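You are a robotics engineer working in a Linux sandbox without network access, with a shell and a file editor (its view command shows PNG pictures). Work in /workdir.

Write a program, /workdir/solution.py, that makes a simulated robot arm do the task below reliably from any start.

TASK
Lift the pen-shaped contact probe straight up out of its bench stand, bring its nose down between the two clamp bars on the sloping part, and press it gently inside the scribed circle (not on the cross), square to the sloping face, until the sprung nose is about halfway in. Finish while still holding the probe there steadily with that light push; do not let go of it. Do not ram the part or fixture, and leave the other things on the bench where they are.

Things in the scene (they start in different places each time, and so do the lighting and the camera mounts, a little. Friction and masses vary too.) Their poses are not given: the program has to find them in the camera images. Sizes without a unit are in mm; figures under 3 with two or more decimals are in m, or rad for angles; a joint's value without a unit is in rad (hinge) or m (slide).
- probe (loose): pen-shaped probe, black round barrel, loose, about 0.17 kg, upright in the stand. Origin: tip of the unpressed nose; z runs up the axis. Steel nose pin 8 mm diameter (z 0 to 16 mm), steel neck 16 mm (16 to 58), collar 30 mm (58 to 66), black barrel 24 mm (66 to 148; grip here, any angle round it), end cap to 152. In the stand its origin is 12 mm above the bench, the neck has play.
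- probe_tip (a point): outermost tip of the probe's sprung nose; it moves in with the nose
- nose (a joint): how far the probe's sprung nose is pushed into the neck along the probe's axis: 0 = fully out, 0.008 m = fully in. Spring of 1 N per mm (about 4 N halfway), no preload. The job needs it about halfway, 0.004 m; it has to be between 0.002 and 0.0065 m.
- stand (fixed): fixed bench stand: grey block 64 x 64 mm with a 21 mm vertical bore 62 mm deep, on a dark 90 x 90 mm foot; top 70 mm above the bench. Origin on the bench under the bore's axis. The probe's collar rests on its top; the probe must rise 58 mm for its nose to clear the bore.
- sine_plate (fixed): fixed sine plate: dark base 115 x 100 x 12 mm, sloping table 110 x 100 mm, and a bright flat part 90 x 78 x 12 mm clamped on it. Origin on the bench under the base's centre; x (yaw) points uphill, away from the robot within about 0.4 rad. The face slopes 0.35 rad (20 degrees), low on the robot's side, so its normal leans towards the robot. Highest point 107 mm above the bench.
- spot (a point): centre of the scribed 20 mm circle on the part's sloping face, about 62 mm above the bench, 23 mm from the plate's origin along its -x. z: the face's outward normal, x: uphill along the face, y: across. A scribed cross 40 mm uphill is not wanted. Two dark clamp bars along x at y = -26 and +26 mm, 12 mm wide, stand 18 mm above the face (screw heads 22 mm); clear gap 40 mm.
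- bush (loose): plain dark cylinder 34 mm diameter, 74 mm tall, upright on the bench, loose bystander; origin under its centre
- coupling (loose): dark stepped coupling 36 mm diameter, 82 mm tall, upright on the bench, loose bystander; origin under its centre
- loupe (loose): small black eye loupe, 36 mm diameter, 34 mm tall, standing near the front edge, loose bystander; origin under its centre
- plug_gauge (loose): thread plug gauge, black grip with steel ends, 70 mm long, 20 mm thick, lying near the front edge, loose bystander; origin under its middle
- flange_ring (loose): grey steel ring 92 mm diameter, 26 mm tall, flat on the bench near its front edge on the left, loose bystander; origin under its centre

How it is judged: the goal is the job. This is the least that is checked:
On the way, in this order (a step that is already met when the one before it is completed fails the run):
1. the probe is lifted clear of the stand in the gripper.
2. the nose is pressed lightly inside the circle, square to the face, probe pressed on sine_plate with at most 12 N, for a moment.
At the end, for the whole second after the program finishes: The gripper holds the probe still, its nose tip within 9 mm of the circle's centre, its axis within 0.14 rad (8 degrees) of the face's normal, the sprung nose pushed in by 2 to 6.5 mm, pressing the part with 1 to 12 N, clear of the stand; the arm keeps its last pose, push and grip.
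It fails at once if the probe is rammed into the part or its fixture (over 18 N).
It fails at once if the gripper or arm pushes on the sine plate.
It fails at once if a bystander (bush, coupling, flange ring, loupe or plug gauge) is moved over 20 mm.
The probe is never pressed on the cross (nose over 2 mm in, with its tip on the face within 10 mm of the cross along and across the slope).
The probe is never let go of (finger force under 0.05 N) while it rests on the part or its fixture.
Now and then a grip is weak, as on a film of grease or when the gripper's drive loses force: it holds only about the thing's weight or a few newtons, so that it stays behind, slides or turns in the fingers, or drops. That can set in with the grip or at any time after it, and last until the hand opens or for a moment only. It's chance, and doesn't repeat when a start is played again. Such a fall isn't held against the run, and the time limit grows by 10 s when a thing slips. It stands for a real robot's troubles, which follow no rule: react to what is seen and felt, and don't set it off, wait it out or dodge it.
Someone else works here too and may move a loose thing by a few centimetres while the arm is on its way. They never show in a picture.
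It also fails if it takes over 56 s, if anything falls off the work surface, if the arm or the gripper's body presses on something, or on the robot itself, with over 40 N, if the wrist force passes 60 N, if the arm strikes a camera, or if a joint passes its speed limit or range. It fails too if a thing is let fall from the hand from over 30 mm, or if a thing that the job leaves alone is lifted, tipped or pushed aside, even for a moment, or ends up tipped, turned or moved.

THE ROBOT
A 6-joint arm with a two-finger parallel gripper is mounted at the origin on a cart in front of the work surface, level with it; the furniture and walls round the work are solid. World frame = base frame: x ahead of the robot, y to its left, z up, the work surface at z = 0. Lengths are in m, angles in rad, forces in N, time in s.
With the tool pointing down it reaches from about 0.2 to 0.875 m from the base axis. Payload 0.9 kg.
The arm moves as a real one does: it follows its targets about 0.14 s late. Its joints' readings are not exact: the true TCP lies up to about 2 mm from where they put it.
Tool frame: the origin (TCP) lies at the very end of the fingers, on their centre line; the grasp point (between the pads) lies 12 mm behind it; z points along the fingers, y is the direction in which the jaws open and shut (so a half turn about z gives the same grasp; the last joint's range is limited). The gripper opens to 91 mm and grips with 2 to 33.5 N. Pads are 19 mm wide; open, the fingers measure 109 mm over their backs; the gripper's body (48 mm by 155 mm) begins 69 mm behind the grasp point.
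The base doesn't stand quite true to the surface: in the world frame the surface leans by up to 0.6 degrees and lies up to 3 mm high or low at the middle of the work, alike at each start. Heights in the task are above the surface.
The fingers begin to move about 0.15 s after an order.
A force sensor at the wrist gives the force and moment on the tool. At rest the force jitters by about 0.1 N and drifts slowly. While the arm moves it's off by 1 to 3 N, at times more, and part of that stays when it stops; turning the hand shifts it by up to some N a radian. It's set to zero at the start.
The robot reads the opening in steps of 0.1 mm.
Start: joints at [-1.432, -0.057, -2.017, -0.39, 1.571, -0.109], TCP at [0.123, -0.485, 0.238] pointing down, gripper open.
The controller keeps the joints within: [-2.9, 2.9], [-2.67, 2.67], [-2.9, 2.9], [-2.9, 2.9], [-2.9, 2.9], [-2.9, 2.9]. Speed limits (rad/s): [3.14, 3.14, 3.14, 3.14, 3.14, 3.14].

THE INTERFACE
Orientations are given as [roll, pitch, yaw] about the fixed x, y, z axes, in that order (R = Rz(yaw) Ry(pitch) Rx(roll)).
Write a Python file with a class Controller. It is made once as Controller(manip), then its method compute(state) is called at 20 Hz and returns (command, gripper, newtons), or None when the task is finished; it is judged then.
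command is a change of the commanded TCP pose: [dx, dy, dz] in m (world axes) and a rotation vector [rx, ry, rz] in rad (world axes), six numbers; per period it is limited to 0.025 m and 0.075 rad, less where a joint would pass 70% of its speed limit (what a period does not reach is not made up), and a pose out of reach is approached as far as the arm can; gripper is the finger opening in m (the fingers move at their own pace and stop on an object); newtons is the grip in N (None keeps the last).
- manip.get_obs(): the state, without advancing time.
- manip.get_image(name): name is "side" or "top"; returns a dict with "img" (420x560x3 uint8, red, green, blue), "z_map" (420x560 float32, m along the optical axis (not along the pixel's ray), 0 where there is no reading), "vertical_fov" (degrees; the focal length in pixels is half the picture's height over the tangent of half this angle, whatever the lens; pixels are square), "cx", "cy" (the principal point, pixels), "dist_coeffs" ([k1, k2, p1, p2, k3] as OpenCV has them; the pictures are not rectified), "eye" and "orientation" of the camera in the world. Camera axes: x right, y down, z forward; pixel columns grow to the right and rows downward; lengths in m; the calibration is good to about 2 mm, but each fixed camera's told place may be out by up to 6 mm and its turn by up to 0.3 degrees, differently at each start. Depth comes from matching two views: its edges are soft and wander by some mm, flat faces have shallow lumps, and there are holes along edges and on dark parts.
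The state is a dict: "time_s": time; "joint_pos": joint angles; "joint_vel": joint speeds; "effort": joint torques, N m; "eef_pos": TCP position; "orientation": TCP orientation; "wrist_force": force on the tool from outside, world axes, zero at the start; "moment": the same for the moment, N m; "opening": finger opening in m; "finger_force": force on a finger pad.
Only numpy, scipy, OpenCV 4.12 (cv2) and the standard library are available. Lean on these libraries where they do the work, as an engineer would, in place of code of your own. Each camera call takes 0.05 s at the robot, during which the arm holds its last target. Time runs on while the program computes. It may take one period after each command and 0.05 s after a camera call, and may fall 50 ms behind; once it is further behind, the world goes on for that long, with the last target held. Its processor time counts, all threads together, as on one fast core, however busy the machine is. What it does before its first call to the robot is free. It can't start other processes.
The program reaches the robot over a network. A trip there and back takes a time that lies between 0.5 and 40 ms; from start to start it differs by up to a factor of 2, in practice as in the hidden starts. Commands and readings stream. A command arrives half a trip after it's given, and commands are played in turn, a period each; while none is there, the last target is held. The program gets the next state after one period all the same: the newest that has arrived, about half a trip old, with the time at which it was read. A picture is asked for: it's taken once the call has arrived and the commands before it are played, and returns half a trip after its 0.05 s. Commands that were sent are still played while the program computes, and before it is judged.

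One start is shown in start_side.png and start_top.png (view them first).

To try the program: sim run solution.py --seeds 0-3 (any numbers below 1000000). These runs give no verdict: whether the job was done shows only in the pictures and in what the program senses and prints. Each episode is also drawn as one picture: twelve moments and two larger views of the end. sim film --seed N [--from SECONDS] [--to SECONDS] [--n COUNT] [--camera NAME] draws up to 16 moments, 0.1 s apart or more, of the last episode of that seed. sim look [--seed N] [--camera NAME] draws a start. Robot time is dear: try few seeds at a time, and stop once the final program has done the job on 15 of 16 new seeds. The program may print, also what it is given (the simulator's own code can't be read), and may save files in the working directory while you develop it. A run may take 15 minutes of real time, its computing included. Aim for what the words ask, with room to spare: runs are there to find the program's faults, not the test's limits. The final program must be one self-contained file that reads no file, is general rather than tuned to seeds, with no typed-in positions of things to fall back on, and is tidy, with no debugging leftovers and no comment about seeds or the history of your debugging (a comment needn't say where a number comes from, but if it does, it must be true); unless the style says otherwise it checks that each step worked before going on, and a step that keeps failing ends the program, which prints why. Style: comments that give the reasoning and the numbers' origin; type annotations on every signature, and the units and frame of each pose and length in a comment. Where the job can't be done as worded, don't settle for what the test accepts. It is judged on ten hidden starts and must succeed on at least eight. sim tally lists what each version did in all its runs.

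View /workdir/start_side.png

View /workdir/start_top.png

```bash
cd /workdir; ls -la; sim --help; sim run --help; sim film --help; sim look --help; python3 -c "import matplotlib; print(matplotlib.__version__)"; nproc
```

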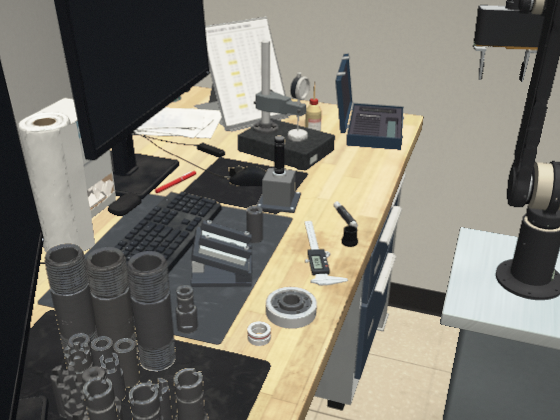

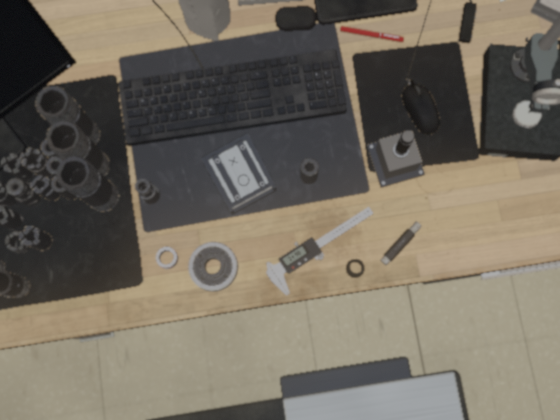

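```text
total 580
drwxr-xr-x  3 agent agent   4096 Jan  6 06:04 .
drwxr-xr-x 23 root  root    4096 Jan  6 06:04 ..
drwxr-xr-x  2 agent agent   4096 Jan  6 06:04 pics
-rw-r--r--  1 agent agent 331083 Jan  1  1970 start_side.png
-rw-r--r--  1 agent agent 246994 Jan  1  1970 start_top.png
usage: sim [-h] {run,look,film,tally} ...

positional arguments:
  {run,look,film,tally}

options:
  -h, --help            show this help message and exit
usage: sim run [-h] [--seeds SEEDS] [--film] program

positional arguments:
  program

options:
  -h, --help     show this help message and exit
  --seeds SEEDS
  --film
usage: sim film [-h] [--seed SEED] [--from START] [--to STOP] [--n N]
                [--camera CAMERA]

options:
  -h, --help       show this help message and exit
  --seed SEED
  --from START
  --to STOP
  --n N
  --camera CAMERA
usage: sim look [-h] [--seed SEED] [--camera CAMERA]

options:
  -h, --help       show this help message and exit
  --seed SEED
  --camera CAMERA
4
Traceback (most recent call last):
  File "<string>", line 1, in <module>
    import matplotlib; print(matplotlib.__version__)
    ^^^^^^^^^^^^^^^^^
ModuleNotFoundError: No module named 'matplotlib'
```

```bash
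cd /workdir; mkdir -p data; cat > cap.py <<'E'
import pickle, time, os, numpy as np
class Controller:
    def __init__(s, m):
        s.m=m
    def compute(s, st):
        d={'st':st,'top':[s.m.get_image('top') for _ in range(4)],'side':[s.m.get_image('side') for _ in range(4)]}
        n=len(os.listdir('/workdir/data'))
        pickle.dump(d,open(f'/workdir/data/c{n}.pkl','wb'))
        print(n,st)
        for k in('top','side'): print({a:b for a,b in d[k][0].items() if a not in('img','z_map')})
        return None
E
sim run cap.py --seeds 0-5; ls data pics
```

```text
seed 0: ran (1.71 s)
  peaks (forces smoothed over 0.04 s; joint_speed as a share of its limit): {'wrist_N': 0.02, 'joint_speed': 0.0}
  printed:
    3 {'time_s': 0.0, 'joint_pos': array([-1.43353358, -0.05710785, -2.01997464, -0.38685552,  1.57370559,
           -0.1092071 ]), 'joint_vel': array([ 0.0009461 , -0.00060237, -0.00214094, -0.0013019 , -0.00157917,
           -0.00028732]), 'effort': array([ 4.95217153e-02, -1.02082339e+01,  9.35896283e+00, -1.97651280e+00,
           -1.60265153e-02,  6.31204547e-03]), 'eef_pos': array([ 0.12241746, -0.48329007,  0.23675429]), 'orientation': array([-3.13813234,  0.0048668 , -1.32432564]), 'wrist_force': array([0., 0., 0.]), 'moment': array([-8.02729622e-05, -1.12946622e-03,  6.83225865e-04]), 'finger_force': 0.0, 'opening': 0.091131}
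    {'vertical_fov': 32.506532492475785, 'cx': 292.3470340139478, 'cy': 199.42413148350295, 'dist_coeffs': array([0.03833272, 0.        , 0.        , 0.        , 0.        ]), 'eye': array([0.23068865, 0.1339801 , 1.35657745]), 'orientation': array([-2.94116649, -0.01002417, -1.57544672])}
    {'vertical_fov': 34.72199435408312, 'cx': 275.9106793435418, 'cy': 219.79541884605834, 'dist_coeffs': array([-0.03034045,  0.        ,  0.        ,  0.        ,  0.        ]), 'eye': array([0.1294898 , 1.1939264 , 0.73204221]), 'orientation': array([-2.0932375 ,  0.00869894, -2.8448061 ])}
seed 1: ran (1.71 s)
  peaks (forces smoothed over 0.04 s; joint_speed as a share of its limit): {'wrist_N': 0.02, 'joint_speed': 0.0}
  printed:
    2 {'time_s': 0.0, 'joint_pos': array([-1.43351139, -0.05708751, -2.02000559, -0.38687761,  1.57371186,
           -0.10914841]), 'joint_vel': array([-0.00040469,  0.00034985, -0.00185284, -0.00057022,  0.00217967,
            0.00141708]), 'effort': array([ 5.29345742e-02, -1.02288714e+01,  9.36675216e+00, -1.97417557e+00,
            1.36465395e-03,  1.46726163e-02]), 'eef_pos': array([ 0.12242872, -0.4832812 ,  0.23673156]), 'orientation': array([-3.13812321,  0.00489534, -1.32436213]), 'wrist_force': array([0., 0., 0.]), 'moment': array([0.01309116, 0.00872693, 0.00493289]), 'finger_force': 0.0, 'opening': 0.091131}
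    {'vertical_fov': 32.506532492475785, 'cx': 292.3470340139478, 'cy': 199.42413148350295, 'dist_coeffs': array([0.03833272, 0.        , 0.        , 0.        , 0.        ]), 'eye': array([0.23045992, 0.12324942, 1.35219076]), 'orientation': array([-2.9654489 , -0.01242071, -1.58981432])}
    {'vertical_fov': 34.72199435408312, 'cx': 275.9106793435418, 'cy': 219.79541884605834, 'dist_coeffs': array([-0.03034045,  0.        ,  0.        ,  0.        ,  0.        ]), 'eye': array([0.14709803, 1.19912742, 0.75517902]), 'orientation': array([-2.1114583 ,  0.00314187, -2.86219184])}
seed 2: ran (1.71 s)
  peaks (forces smoothed over 0.04 s; joint_speed as a share of its limit): {'wrist_N': 0.02, 'joint_speed': 0.0}
  printed:
    0 {'time_s': 0.0, 'joint_pos': array([-1.43348153, -0.05708675, -2.01999131, -0.38685759,  1.57368772,
           -0.10913061]), 'joint_vel': array([-0.00064829, -0.00086973,  0.00105738,  0.00021586,  0.00123318,
           -0.00172364]), 'effort': array([  0.04957825, -10.24274418,   9.3583478 ,  -1.97682654,
            -0.01459847,  -0.01131987]), 'eef_pos': array([ 0.12243805, -0.48327917,  0.2367355 ]), 'orientation': array([-3.13814659,  0.0049045 , -1.32435006]), 'wrist_force': array([0., 0., 0.]), 'moment': array([-0.00020096,  0.00190186,  0.00143418]), 'finger_force': 0.0, 'opening': 0.091131}
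    {'vertical_fov': 32.506532492475785, 'cx': 292.3470340139478, 'cy': 199.42413148350295, 'dist_coeffs': array([0.03833272, 0.        , 0.        , 0.        , 0.        ]), 'eye': array([0.2167642 , 0.11598616, 1.38114191]), 'orientation': array([-2.94610395e+00, -5.48376828e-04, -1.59972834e+00])}
    {'vertical_fov': 34.72199435408312, 'cx': 275.9106793435418, 'cy': 219.79541884605834, 'dist_coeffs': array([-0.03034045,  0.        ,  0.        ,  0.        ,  0.        ]), 'eye': array([0.15217163, 1.19403055, 0.75030628]), 'orientation': array([-2.10900336,  0.01881607, -2.84247031])}
seed 3: ran (1.71 s)
  peaks (forces smoothed over 0.04 s; joint_speed as a share of its limit): {'wrist_N': 0.02, 'joint_speed': 0.0}
  printed:
    1 {'time_s': 0.0, 'joint_pos': array([-1.43350305, -0.05709074, -2.02001348, -0.38686011,  1.57374173,
           -0.1091601 ]), 'joint_vel': array([-9.69975744e-04,  9.81489598e-04,  2.89779093e-05,  6.04692766e-04,
           -3.36311867e-04, -1.26492214e-03]), 'effort': array([ 3.64060064e-02, -1.02660518e+01,  9.35480222e+00, -1.95916997e+00,
           -7.17183726e-03, -2.24012699e-03]), 'eef_pos': array([ 0.12243829, -0.48327248,  0.23672641]), 'orientation': array([-3.13809106,  0.00491407, -1.32434209]), 'wrist_force': array([0., 0., 0.]), 'moment': array([-0.01030594,  0.00161419,  0.00785648]), 'finger_force': 0.0, 'opening': 0.091131}
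    {'vertical_fov': 32.506532492475785, 'cx': 292.3470340139478, 'cy': 199.42413148350295, 'dist_coeffs': array([0.03833272, 0.        , 0.        , 0.        , 0.        ]), 'eye': array([0.23200881, 0.11551403, 1.37604581]), 'orientation': array([-2.95862381, -0.00394912, -1.58309602])}
    {'vertical_fov': 34.72199435408312, 'cx': 275.9106793435418, 'cy': 219.79541884605834, 'dist_coeffs': array([-0.03034045,  0.        ,  0.        ,  0.        ,  0.        ]), 'eye': array([0.12912057, 1.19154418, 0.74705092]), 'orientation': array([-2.1130769 , -0.02828752, -2.80599177])}
seed 4: ran (1.71 s)
  peaks (forces smoothed over 0.04 s; joint_speed as a share of its limit): {'wrist_N': 0.02, 'joint_speed': 0.0}
  printed:
    5 {'time_s': 0.0, 'joint_pos': array([-1.43350616, -0.05708658, -2.01999758, -0.38684232,  1.57371649,
           -0.10916162]), 'joint_vel': array([-0.00024418,  0.00046806, -0.0007404 , -0.00136084, -0.000852  ,
            0.00017733]), 'effort': array([ 4.68335896e-02, -1.02549552e+01,  9.35473173e+00, -1.97058542e+00,
           -2.86732267e-02, -8.59542595e-03]), 'eef_pos': array([ 0.1224316 , -0.48327571,  0.23672985]), 'orientation': array([-3.13811547,  0.00492284, -1.32434369]), 'wrist_force': array([0., 0., 0.]), 'moment': array([ 0.00182819, -0.00341933,  0.01600079]), 'finger_force': 0.0, 'opening': 0.091131}
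    {'vertical_fov': 32.506532492475785, 'cx': 292.3470340139478, 'cy': 199.42413148350295, 'dist_coeffs': array([0.03833272, 0.        , 0.        , 0.        , 0.        ]), 'eye': array([0.23234037, 0.12241593, 1.34872256]), 'orientation': array([-2.93761014e+00, -2.08836963e-03, -1.64436375e+00])}
    {'vertical_fov': 34.72199435408312, 'cx': 275.9106793435418, 'cy': 219.79541884605834, 'dist_coeffs': array([-0.03034045,  0.        ,  0.        ,  0.        ,  0.        ]), 'eye': array([0.13706459, 1.20041894, 0.75630025]), 'orientation': array([-2.09541087, -0.02761925, -2.8160253 ])}
seed 5: ran (1.71 s)
  peaks (forces smoothed over 0.04 s; joint_speed as a share of its limit): {'wrist_N': 0.02, 'joint_speed': 0.0}
  printed:
    4 {'time_s': 0.0, 'joint_pos': array([-1.43350137, -0.0571101 , -2.02000335, -0.38689395,  1.57372071,
           -0.1091895 ]), 'joint_vel': array([ 0.00050009,  0.00206705, -0.00113711, -0.00223237,  0.0006516 ,
           -0.00031803]), 'effort': array([ 4.83903122e-02, -1.02837998e+01,  9.33896825e+00, -1.96333160e+00,
           -3.28972458e-02,  7.34385950e-03]), 'eef_pos': array([ 0.12243599, -0.48328342,  0.23674641]), 'orientation': array([-3.13811871,  0.00485331, -1.32431106]), 'wrist_force': array([0., 0., 0.]), 'moment': array([-0.01539901, -0.005416  , -0.00131375]), 'finger_force': 0.0, 'opening': 0.091131}
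    {'vertical_fov': 32.506532492475785, 'cx': 292.3470340139478, 'cy': 199.42413148350295, 'dist_coeffs': array([0.03833272, 0.        , 0.        , 0.        , 0.        ]), 'eye': array([0.20576374, 0.12226552, 1.38015428]), 'orientation': array([-2.93220848, -0.0055497 , -1.60849578])}
    {'vertical_fov': 34.72199435408312, 'cx': 275.9106793435418, 'cy': 219.79541884605834, 'dist_coeffs': array([-0.03034045,  0.        ,  0.        ,  0.        ,  0.        ]), 'eye': array([0.15904187, 1.18962463, 0.74012612]), 'orientation': array([-2.11747201,  0.0151151 , -2.86266284])}
6 run
data:
c0.pkl
c1.pkl
c2.pkl
c3.pkl
c4.pkl
c5.pkl

pics:
```

```bash
cd /workdir; cat > v.py <<'E'
import pickle,numpy as np,cv2
from scipy.spatial.transform import Rotation as Rot
def cloud(c,z=None):
    z=c['z_map'] if z is None else z
    h,w=z.shape; f=h/2/np.tan(np.radians(c['vertical_fov'])/2)
    K=np.array([[f,0,c['cx']],[0,f,c['cy']],[0,0,1]])
    u,v=np.meshgrid(np.arange(w),np.arange(h))
    n=cv2.undistortPoints(np.stack([u,v],-1).reshape(-1,1,2).astype(float),K,c['dist_coeffs']).reshape(h,w,2)
    r=np.concatenate([n,np.ones((h,w,1))],-1)@Rot.from_euler('xyz',c['orientation']).as_matrix().T
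    return c['eye']+r*z[...,None]
def hm(c,lo=-.01,hi=.17):
    P=cloud(c); im=cv2.applyColorMap(np.clip((P[...,2]-lo)/(hi-lo)*255,0,255).astype(np.uint8),cv2.COLORMAP_TURBO); im[c['z_map']==0]=255
    return im
if __name__=='__main__':
  for cam,sl in(('top',np.s_[70:310,100:480]),('side',np.s_[110:350,100:480])):
    rows=[]
    for i in range(6):
        d=pickle.load(open(f'data/c{i}.pkl','rb'));c=d[cam][0]
        rows.append(np.hstack([c['img'][...,::-1][sl],hm(c)[sl]]))
    for k in(0,1): cv2.imwrite(f'pics/{cam}{k}.png',cv2.resize(np.vstack(rows[3*k:3*k+3]),None,fx=2,fy=2,interpolation=cv2.INTER_CUBIC))
  z=np.array([c['z_map'] for c in d['top']]); ok=(z>0).all(0); print(np.median(z.std(0)[ok]), np.array([c['img'] for c in d['top']]).std(0).mean())
E
python3 v.py
```

View /workdir/pics/top0.png

View /workdir/pics/side0.png

View /workdir/pics/top1.png

```text
0.0028394158 0.39456884385505003
```

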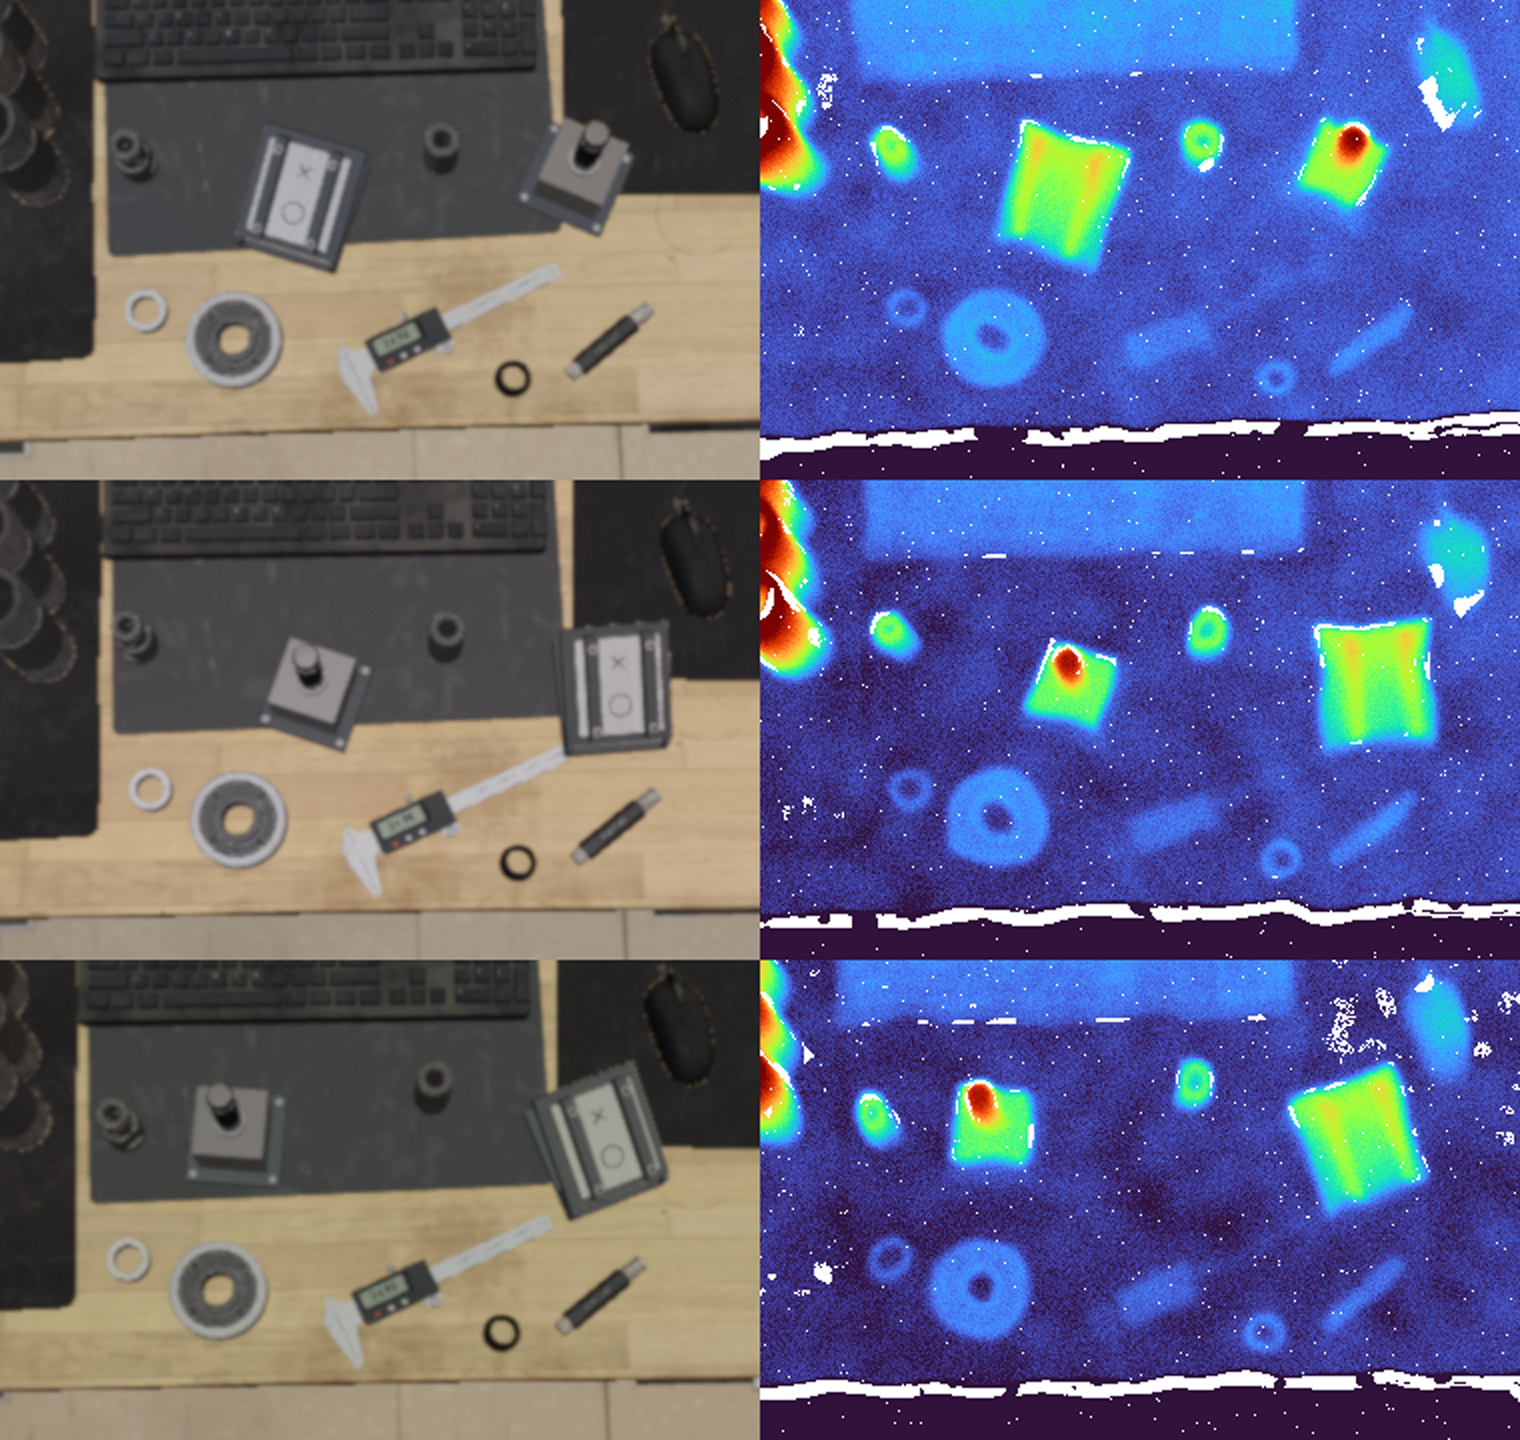

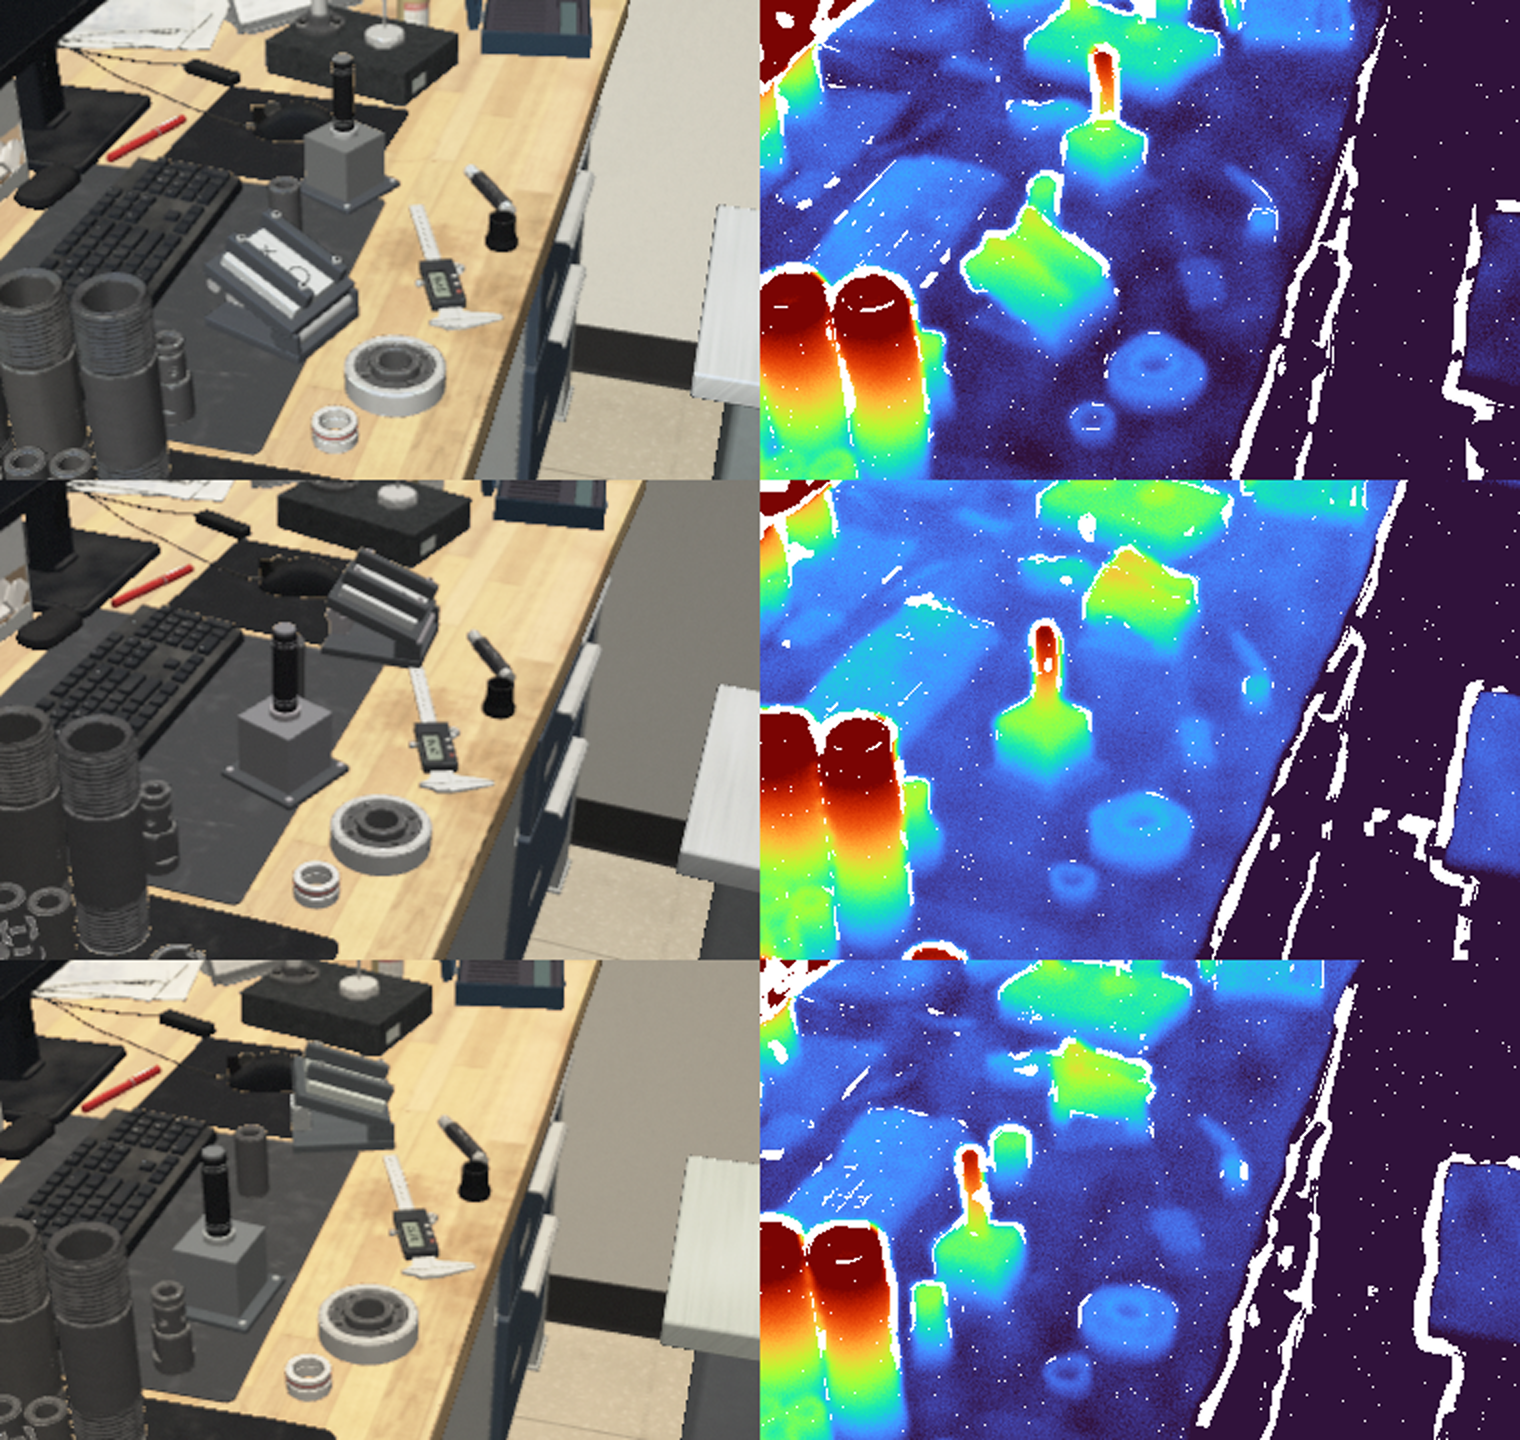

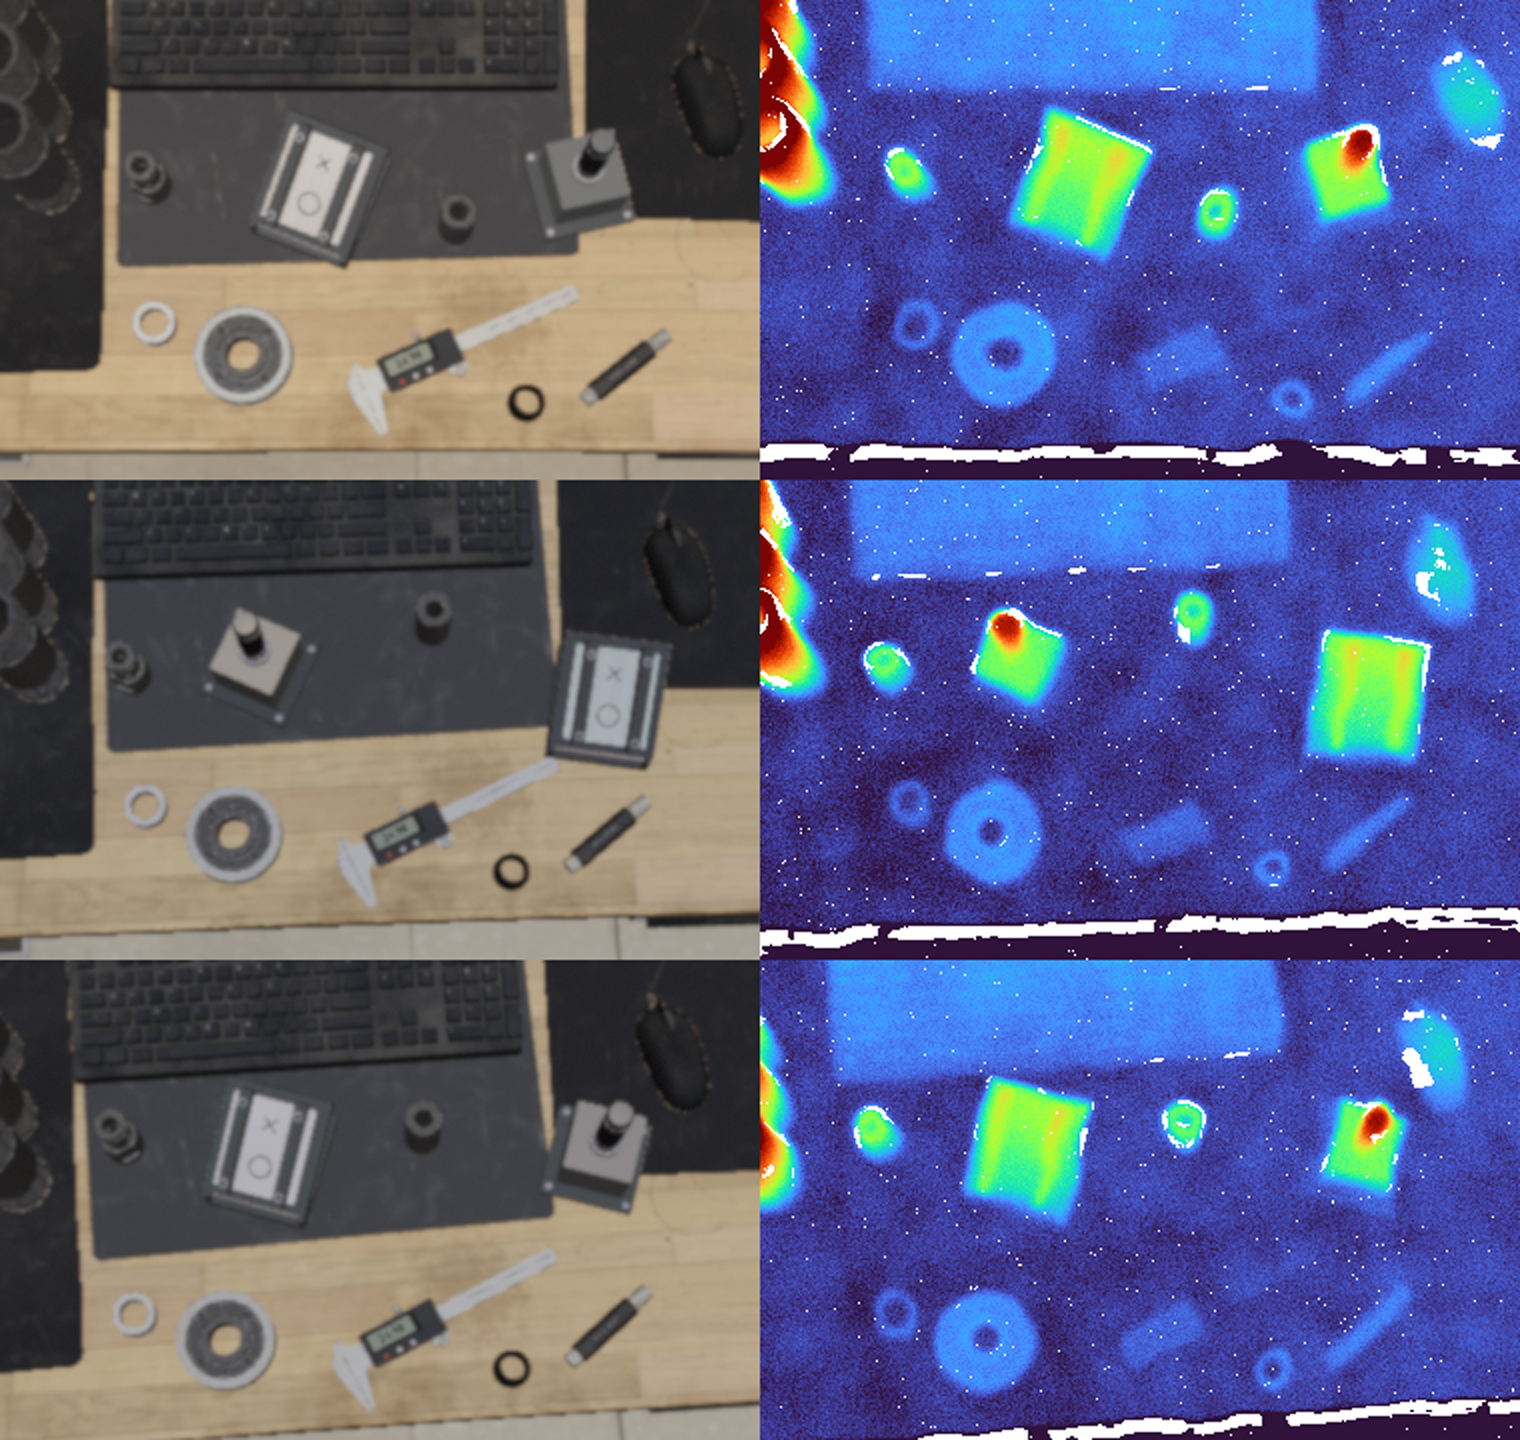

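```bash
cd /workdir; cat > v2.py <<'E'
from v import *
from scipy import ndimage as ni
from scipy.optimize import least_squares
rows=[]
for i in range(6):
    d=pickle.load(open(f'data/c{i}.pkl','rb'));row=[]
    for cam in('top','side'):
        c=d[cam][0]; z=np.array([k['z_map'] for k in d[cam]]); n=(z>0).sum(0); z=z.sum(0)/np.maximum(n,1)
        P=cloud(c,z); m=(n>0)&(P[...,0]>.33)&(P[...,0]<.62)&(abs(P[...,1])<.27)
        Q=P[m&(abs(P[...,2])<.02)][::5]; A=np.c_[Q[:,0]-.5,Q[:,1],np.ones(len(Q))]
        pl=least_squares(lambda p:A@p-Q[:,2],[0,0,0],loss='cauchy',f_scale=.002).x
        h=P[...,2]-pl[2]; k=m&(h>.14)&(h<.18)&(P[...,1]<.2)
        p=np.median(P[k],0); print(i,cam,pl.round(4),p.round(4),k.sum())
        v,u=np.median(np.argwhere(k),0).astype(int)
        v+=10 if cam=='top' else 25; r=36 if cam=='top' else 45
        row.append(cv2.resize(c['img'][v-r:v+r,u-r:u+r,::-1],(360,360),interpolation=cv2.INTER_CUBIC))
        if cam=='top':
            L,nn=ni.label(m&(h>.045)); j=np.argmax(np.bincount(L.ravel())[1:])+1; v,u=np.mean(np.argwhere(L==j),0).astype(int)
            row.append(cv2.resize(c['img'][v-r:v+r,u-r:u+r,::-1],(360,360),interpolation=cv2.INTER_CUBIC))
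    rows.append(np.vstack(row))
cv2.imwrite('pics/z.png',cv2.convertScaleAbs(np.hstack(rows[:5]),alpha=1.3))
E
python3 v2.py
```

View /workdir/pics/z.png

```text
0 top [ 0.0102 -0.0045  0.0068] [ 0.559  -0.0771  0.161 ] 114
0 side [ 0.0134 -0.004  -0.0021] [ 0.5662 -0.0747  0.1489] 105
1 top [ 0.0056 -0.0109  0.0024] [0.5264 0.1726 0.1549] 102
1 side [ 0.0078 -0.0138  0.0097] [0.527  0.1868 0.1582] 93
2 top [ 0.007  -0.0049 -0.001 ] [nan nan nan] 0
numpy/_core/fromnumeric.py:3860: RuntimeWarning: Mean of empty slice.
  return _methods._mean(a, axis=axis, dtype=dtype,
numpy/_core/_methods.py:136: RuntimeWarning: invalid value encountered in divide
  ret = um.true_divide(
/workdir/v2.py:14: RuntimeWarning: invalid value encountered in cast
  v,u=np.median(np.argwhere(k),0).astype(int)
/workdir/v2.py:16: RuntimeWarning: overflow encountered in scalar subtract
  row.append(cv2.resize(c['img'][v-r:v+r,u-r:u+r,::-1],(360,360),interpolation=cv2.INTER_CUBIC))
Traceback (most recent call last):
  File "/workdir/v2.py", line 16, in <module>
    row.append(cv2.resize(c['img'][v-r:v+r,u-r:u+r,::-1],(360,360),interpolation=cv2.INTER_CUBIC))
               ~~~~~~~~~~^^^^^^^^^^^^^^^^^^^^^^^^^^^^^^^^^^^^^^^^^^^^^^^^^^^^^^^^^^^^^^^^^^^^^^^^
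cv2.error: OpenCV(4.12.0) /io/opencv/modules/imgproc/src/resize.cpp:4208: error: (-215:Assertion failed) !ssize.empty() in function 'resize'
```

```text
The path /workdir/pics/z.png does not exist. Please provide a valid path.
```

```bash
cd /workdir; sed -i 's/P\[...,1\]<.2)/P[...,1]<.26)/' v2.py; python3 v2.py
```

View /workdir/pics/z.png

```text
0 top [ 0.0102 -0.0045  0.0068] [ 0.559  -0.0771  0.161 ] 114
0 side [ 0.0134 -0.004  -0.0021] [ 0.5662 -0.0747  0.1489] 105
1 top [ 0.0056 -0.0109  0.0024] [0.5264 0.1726 0.1549] 102
1 side [ 0.0078 -0.0138  0.0097] [0.527  0.1868 0.1582] 93
2 top [ 0.007  -0.0049 -0.001 ] [0.5498 0.2446 0.1527] 116
2 side [ 0.007  -0.0104  0.0014] [0.5571 0.2374 0.1499] 97
3 top [ 0.0074 -0.007   0.0037] [ 0.5747 -0.0652  0.1602] 127
3 side [ 0.0021 -0.0063 -0.005 ] [ 0.5758 -0.0616  0.1446] 74
4 top [ 0.0097 -0.0076  0.001 ] [0.5722 0.2248 0.1534] 97
4 side [ 0.0036 -0.0067  0.0016] [0.5752 0.2311 0.1511] 122
5 top [ 0.0063 -0.0083  0.0016] [ 0.5484 -0.1008  0.1558] 109
5 side [ 0.0054 -0.0074  0.0003] [ 0.5619 -0.1078  0.1492] 77
```

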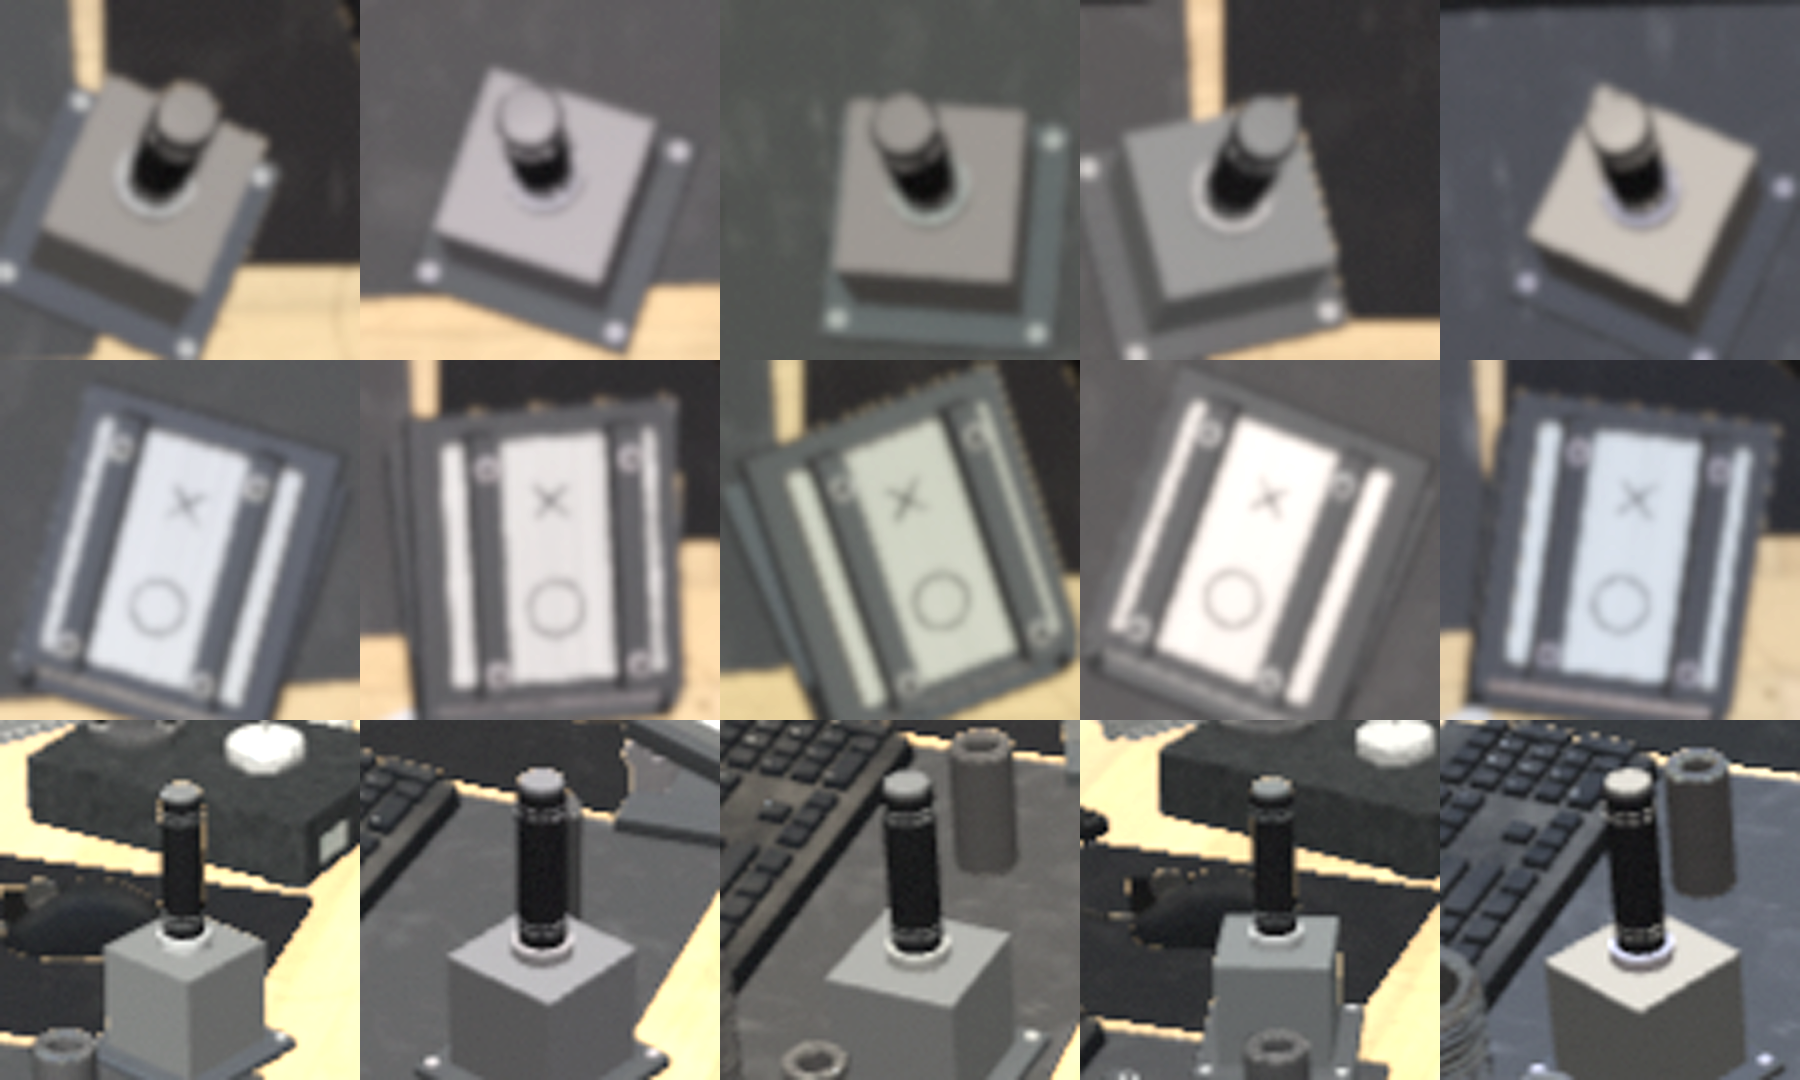

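```bash
cd /workdir; mkdir -p d2; cat > ex1.py <<'E'
import pickle, os, numpy as np
from scipy.spatial.transform import Rotation as Rot
DOWN=Rot.from_euler('x',np.pi)
class Controller:
    def __init__(s,m): s.m=m; s.g=s.run(); s.op=.091; s.log=[]
    def compute(s,st):
        s.st=st; s.log.append(st)
        c=next(s.g,None)
        return None if c is None else (c,s.op,20)
    def wait(s,n):
        for _ in range(n): yield np.zeros(6)
    def move(s,p,R,T):
        n=int(T*20); dp=np.array(p)-s.p; dr=(R*s.R.inv()).as_rotvec(); u=np.linspace(0,1,n+1); u=u**3*(10-15*u+6*u*u)
        for k in np.diff(u): yield np.r_[dp*k,dr*k]
        s.p=np.array(p); s.R=R
    def run(s):
        s.p=s.st['eef_pos']; s.R=Rot.from_euler('xyz',s.st['orientation']); out=[]
        def snap(): out.append(dict(st=s.m.get_obs(),top=s.m.get_image('top'),side=s.m.get_image('side')))
        snap()
        yield from s.move([.33,-.25,.3],Rot.from_euler('z',-.6)*DOWN,1.6)
        for p,R in(([.52,.05,.25],Rot.from_euler('y',-1.15)*DOWN),([.45,.05,.25],Rot.from_euler('x',1.0)*Rot.from_euler('z',-np.pi/2)*DOWN),([.52,.05,.25],Rot.from_euler('z',-np.pi/2)*DOWN)):
            yield from s.move(p,R,2.5); 
            for s.op in(.091,.04,0):
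                yield from s.wait(24); snap(); print(s.p,s.st['eef_pos'],(Rot.from_euler('xyz',s.st['orientation'])*s.R.inv()).as_rotvec().round(4),s.st['joint_pos'].round(2),s.st['opening'],s.st['wrist_force'].round(2))
        pickle.dump((out,s.log),open(f'/workdir/d2/e{len(os.listdir("/workdir/d2"))}.pkl','wb'))
E
sim run ex1.py --seeds 0; cat > v3.py <<'E'
from v import *
o,log=pickle.load(open('d2/e0.pkl','rb'))
cv2.imwrite('pics/z.png',np.vstack([np.hstack([o[i][c]['img'][...,::-1] for i in(2,5,8)]) for c in('top','side')]+[np.hstack([hm(o[i]['top'],0,.4) for i in(2,5,8)])]))
E
python3 v3.py; ls pics
```

View /workdir/pics/z.png

```text
seed 0: ran (22.22 s)
  peaks (forces smoothed over 0.04 s; joint_speed as a share of its limit): {'wrist_N': 0.74, 'joint_speed': 0.65}
  printed:
    [0.52 0.05 0.25] [0.52021464 0.04857921 0.25173327] [-0.0027 -0.0048 -0.0026] [-0.02  0.38 -2.48 -2.45  1.58 -0.01] 0.09102 [-0.64 -0.38 -1.  ]
    [0.52 0.05 0.25] [0.52022154 0.04859887 0.25174187] [-0.0027 -0.0049 -0.0025] [-0.02  0.38 -2.48 -2.45  1.58 -0.01] 0.03996 [-0.76 -0.5  -0.97]
    [0.52 0.05 0.25] [0.520225   0.04861309 0.2517467 ] [-0.0027 -0.0049 -0.0025] [-0.02  0.38 -2.48 -2.45  1.58 -0.01] 0.000444 [-0.54 -0.52 -0.7 ]
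    [0.45 0.05 0.25] [0.45022994 0.04853263 0.25174438] [-0.1212 -0.1151  0.0659] [-0.38 -0.12 -2.09  0.    2.38  0.89] 0.09102 [ 0.12 -0.17  0.83]
    [0.45 0.05 0.25] [0.45022144 0.04854472 0.25173237] [-0.1212 -0.1153  0.066 ] [-0.38 -0.12 -2.09  0.    2.38  0.89] 0.03996 [ 0.24 -0.24  0.82]
    [0.45 0.05 0.25] [0.45021408 0.04856202 0.25173142] [-0.1212 -0.1153  0.0661] [-0.38 -0.12 -2.09  0.    2.38  0.89] 0.000444 [0.17 0.12 1.04]
    [0.52 0.05 0.25] [0.52022722 0.04862089 0.25173615] [-0.1211 -0.0067  0.1328] [ 0.04 -0.01 -1.94 -0.37  1.45  1.48] 0.09102 [ 0.11 -0.08 -0.14]
    [0.52 0.05 0.25] [0.52021596 0.04860547 0.25173168] [-0.1212 -0.0066  0.1328] [ 0.04 -0.01 -1.94 -0.37  1.45  1.48] 0.03996 [ 0.04 -0.01  0.  ]
    [0.52 0.05 0.25] [0.52019331 0.04860735 0.25172348] [-0.1212 -0.0066  0.1328] [ 0.04 -0.01 -1.94 -0.37  1.45  1.48] 0.000444 [ 0.03 -0.22 -0.12]
seed 0 drawn, picture: /workdir/pics/film_7_0.png
1 run
film_7_0.png
side0.png
side1.png
top0.png
top1.png
z.png
```

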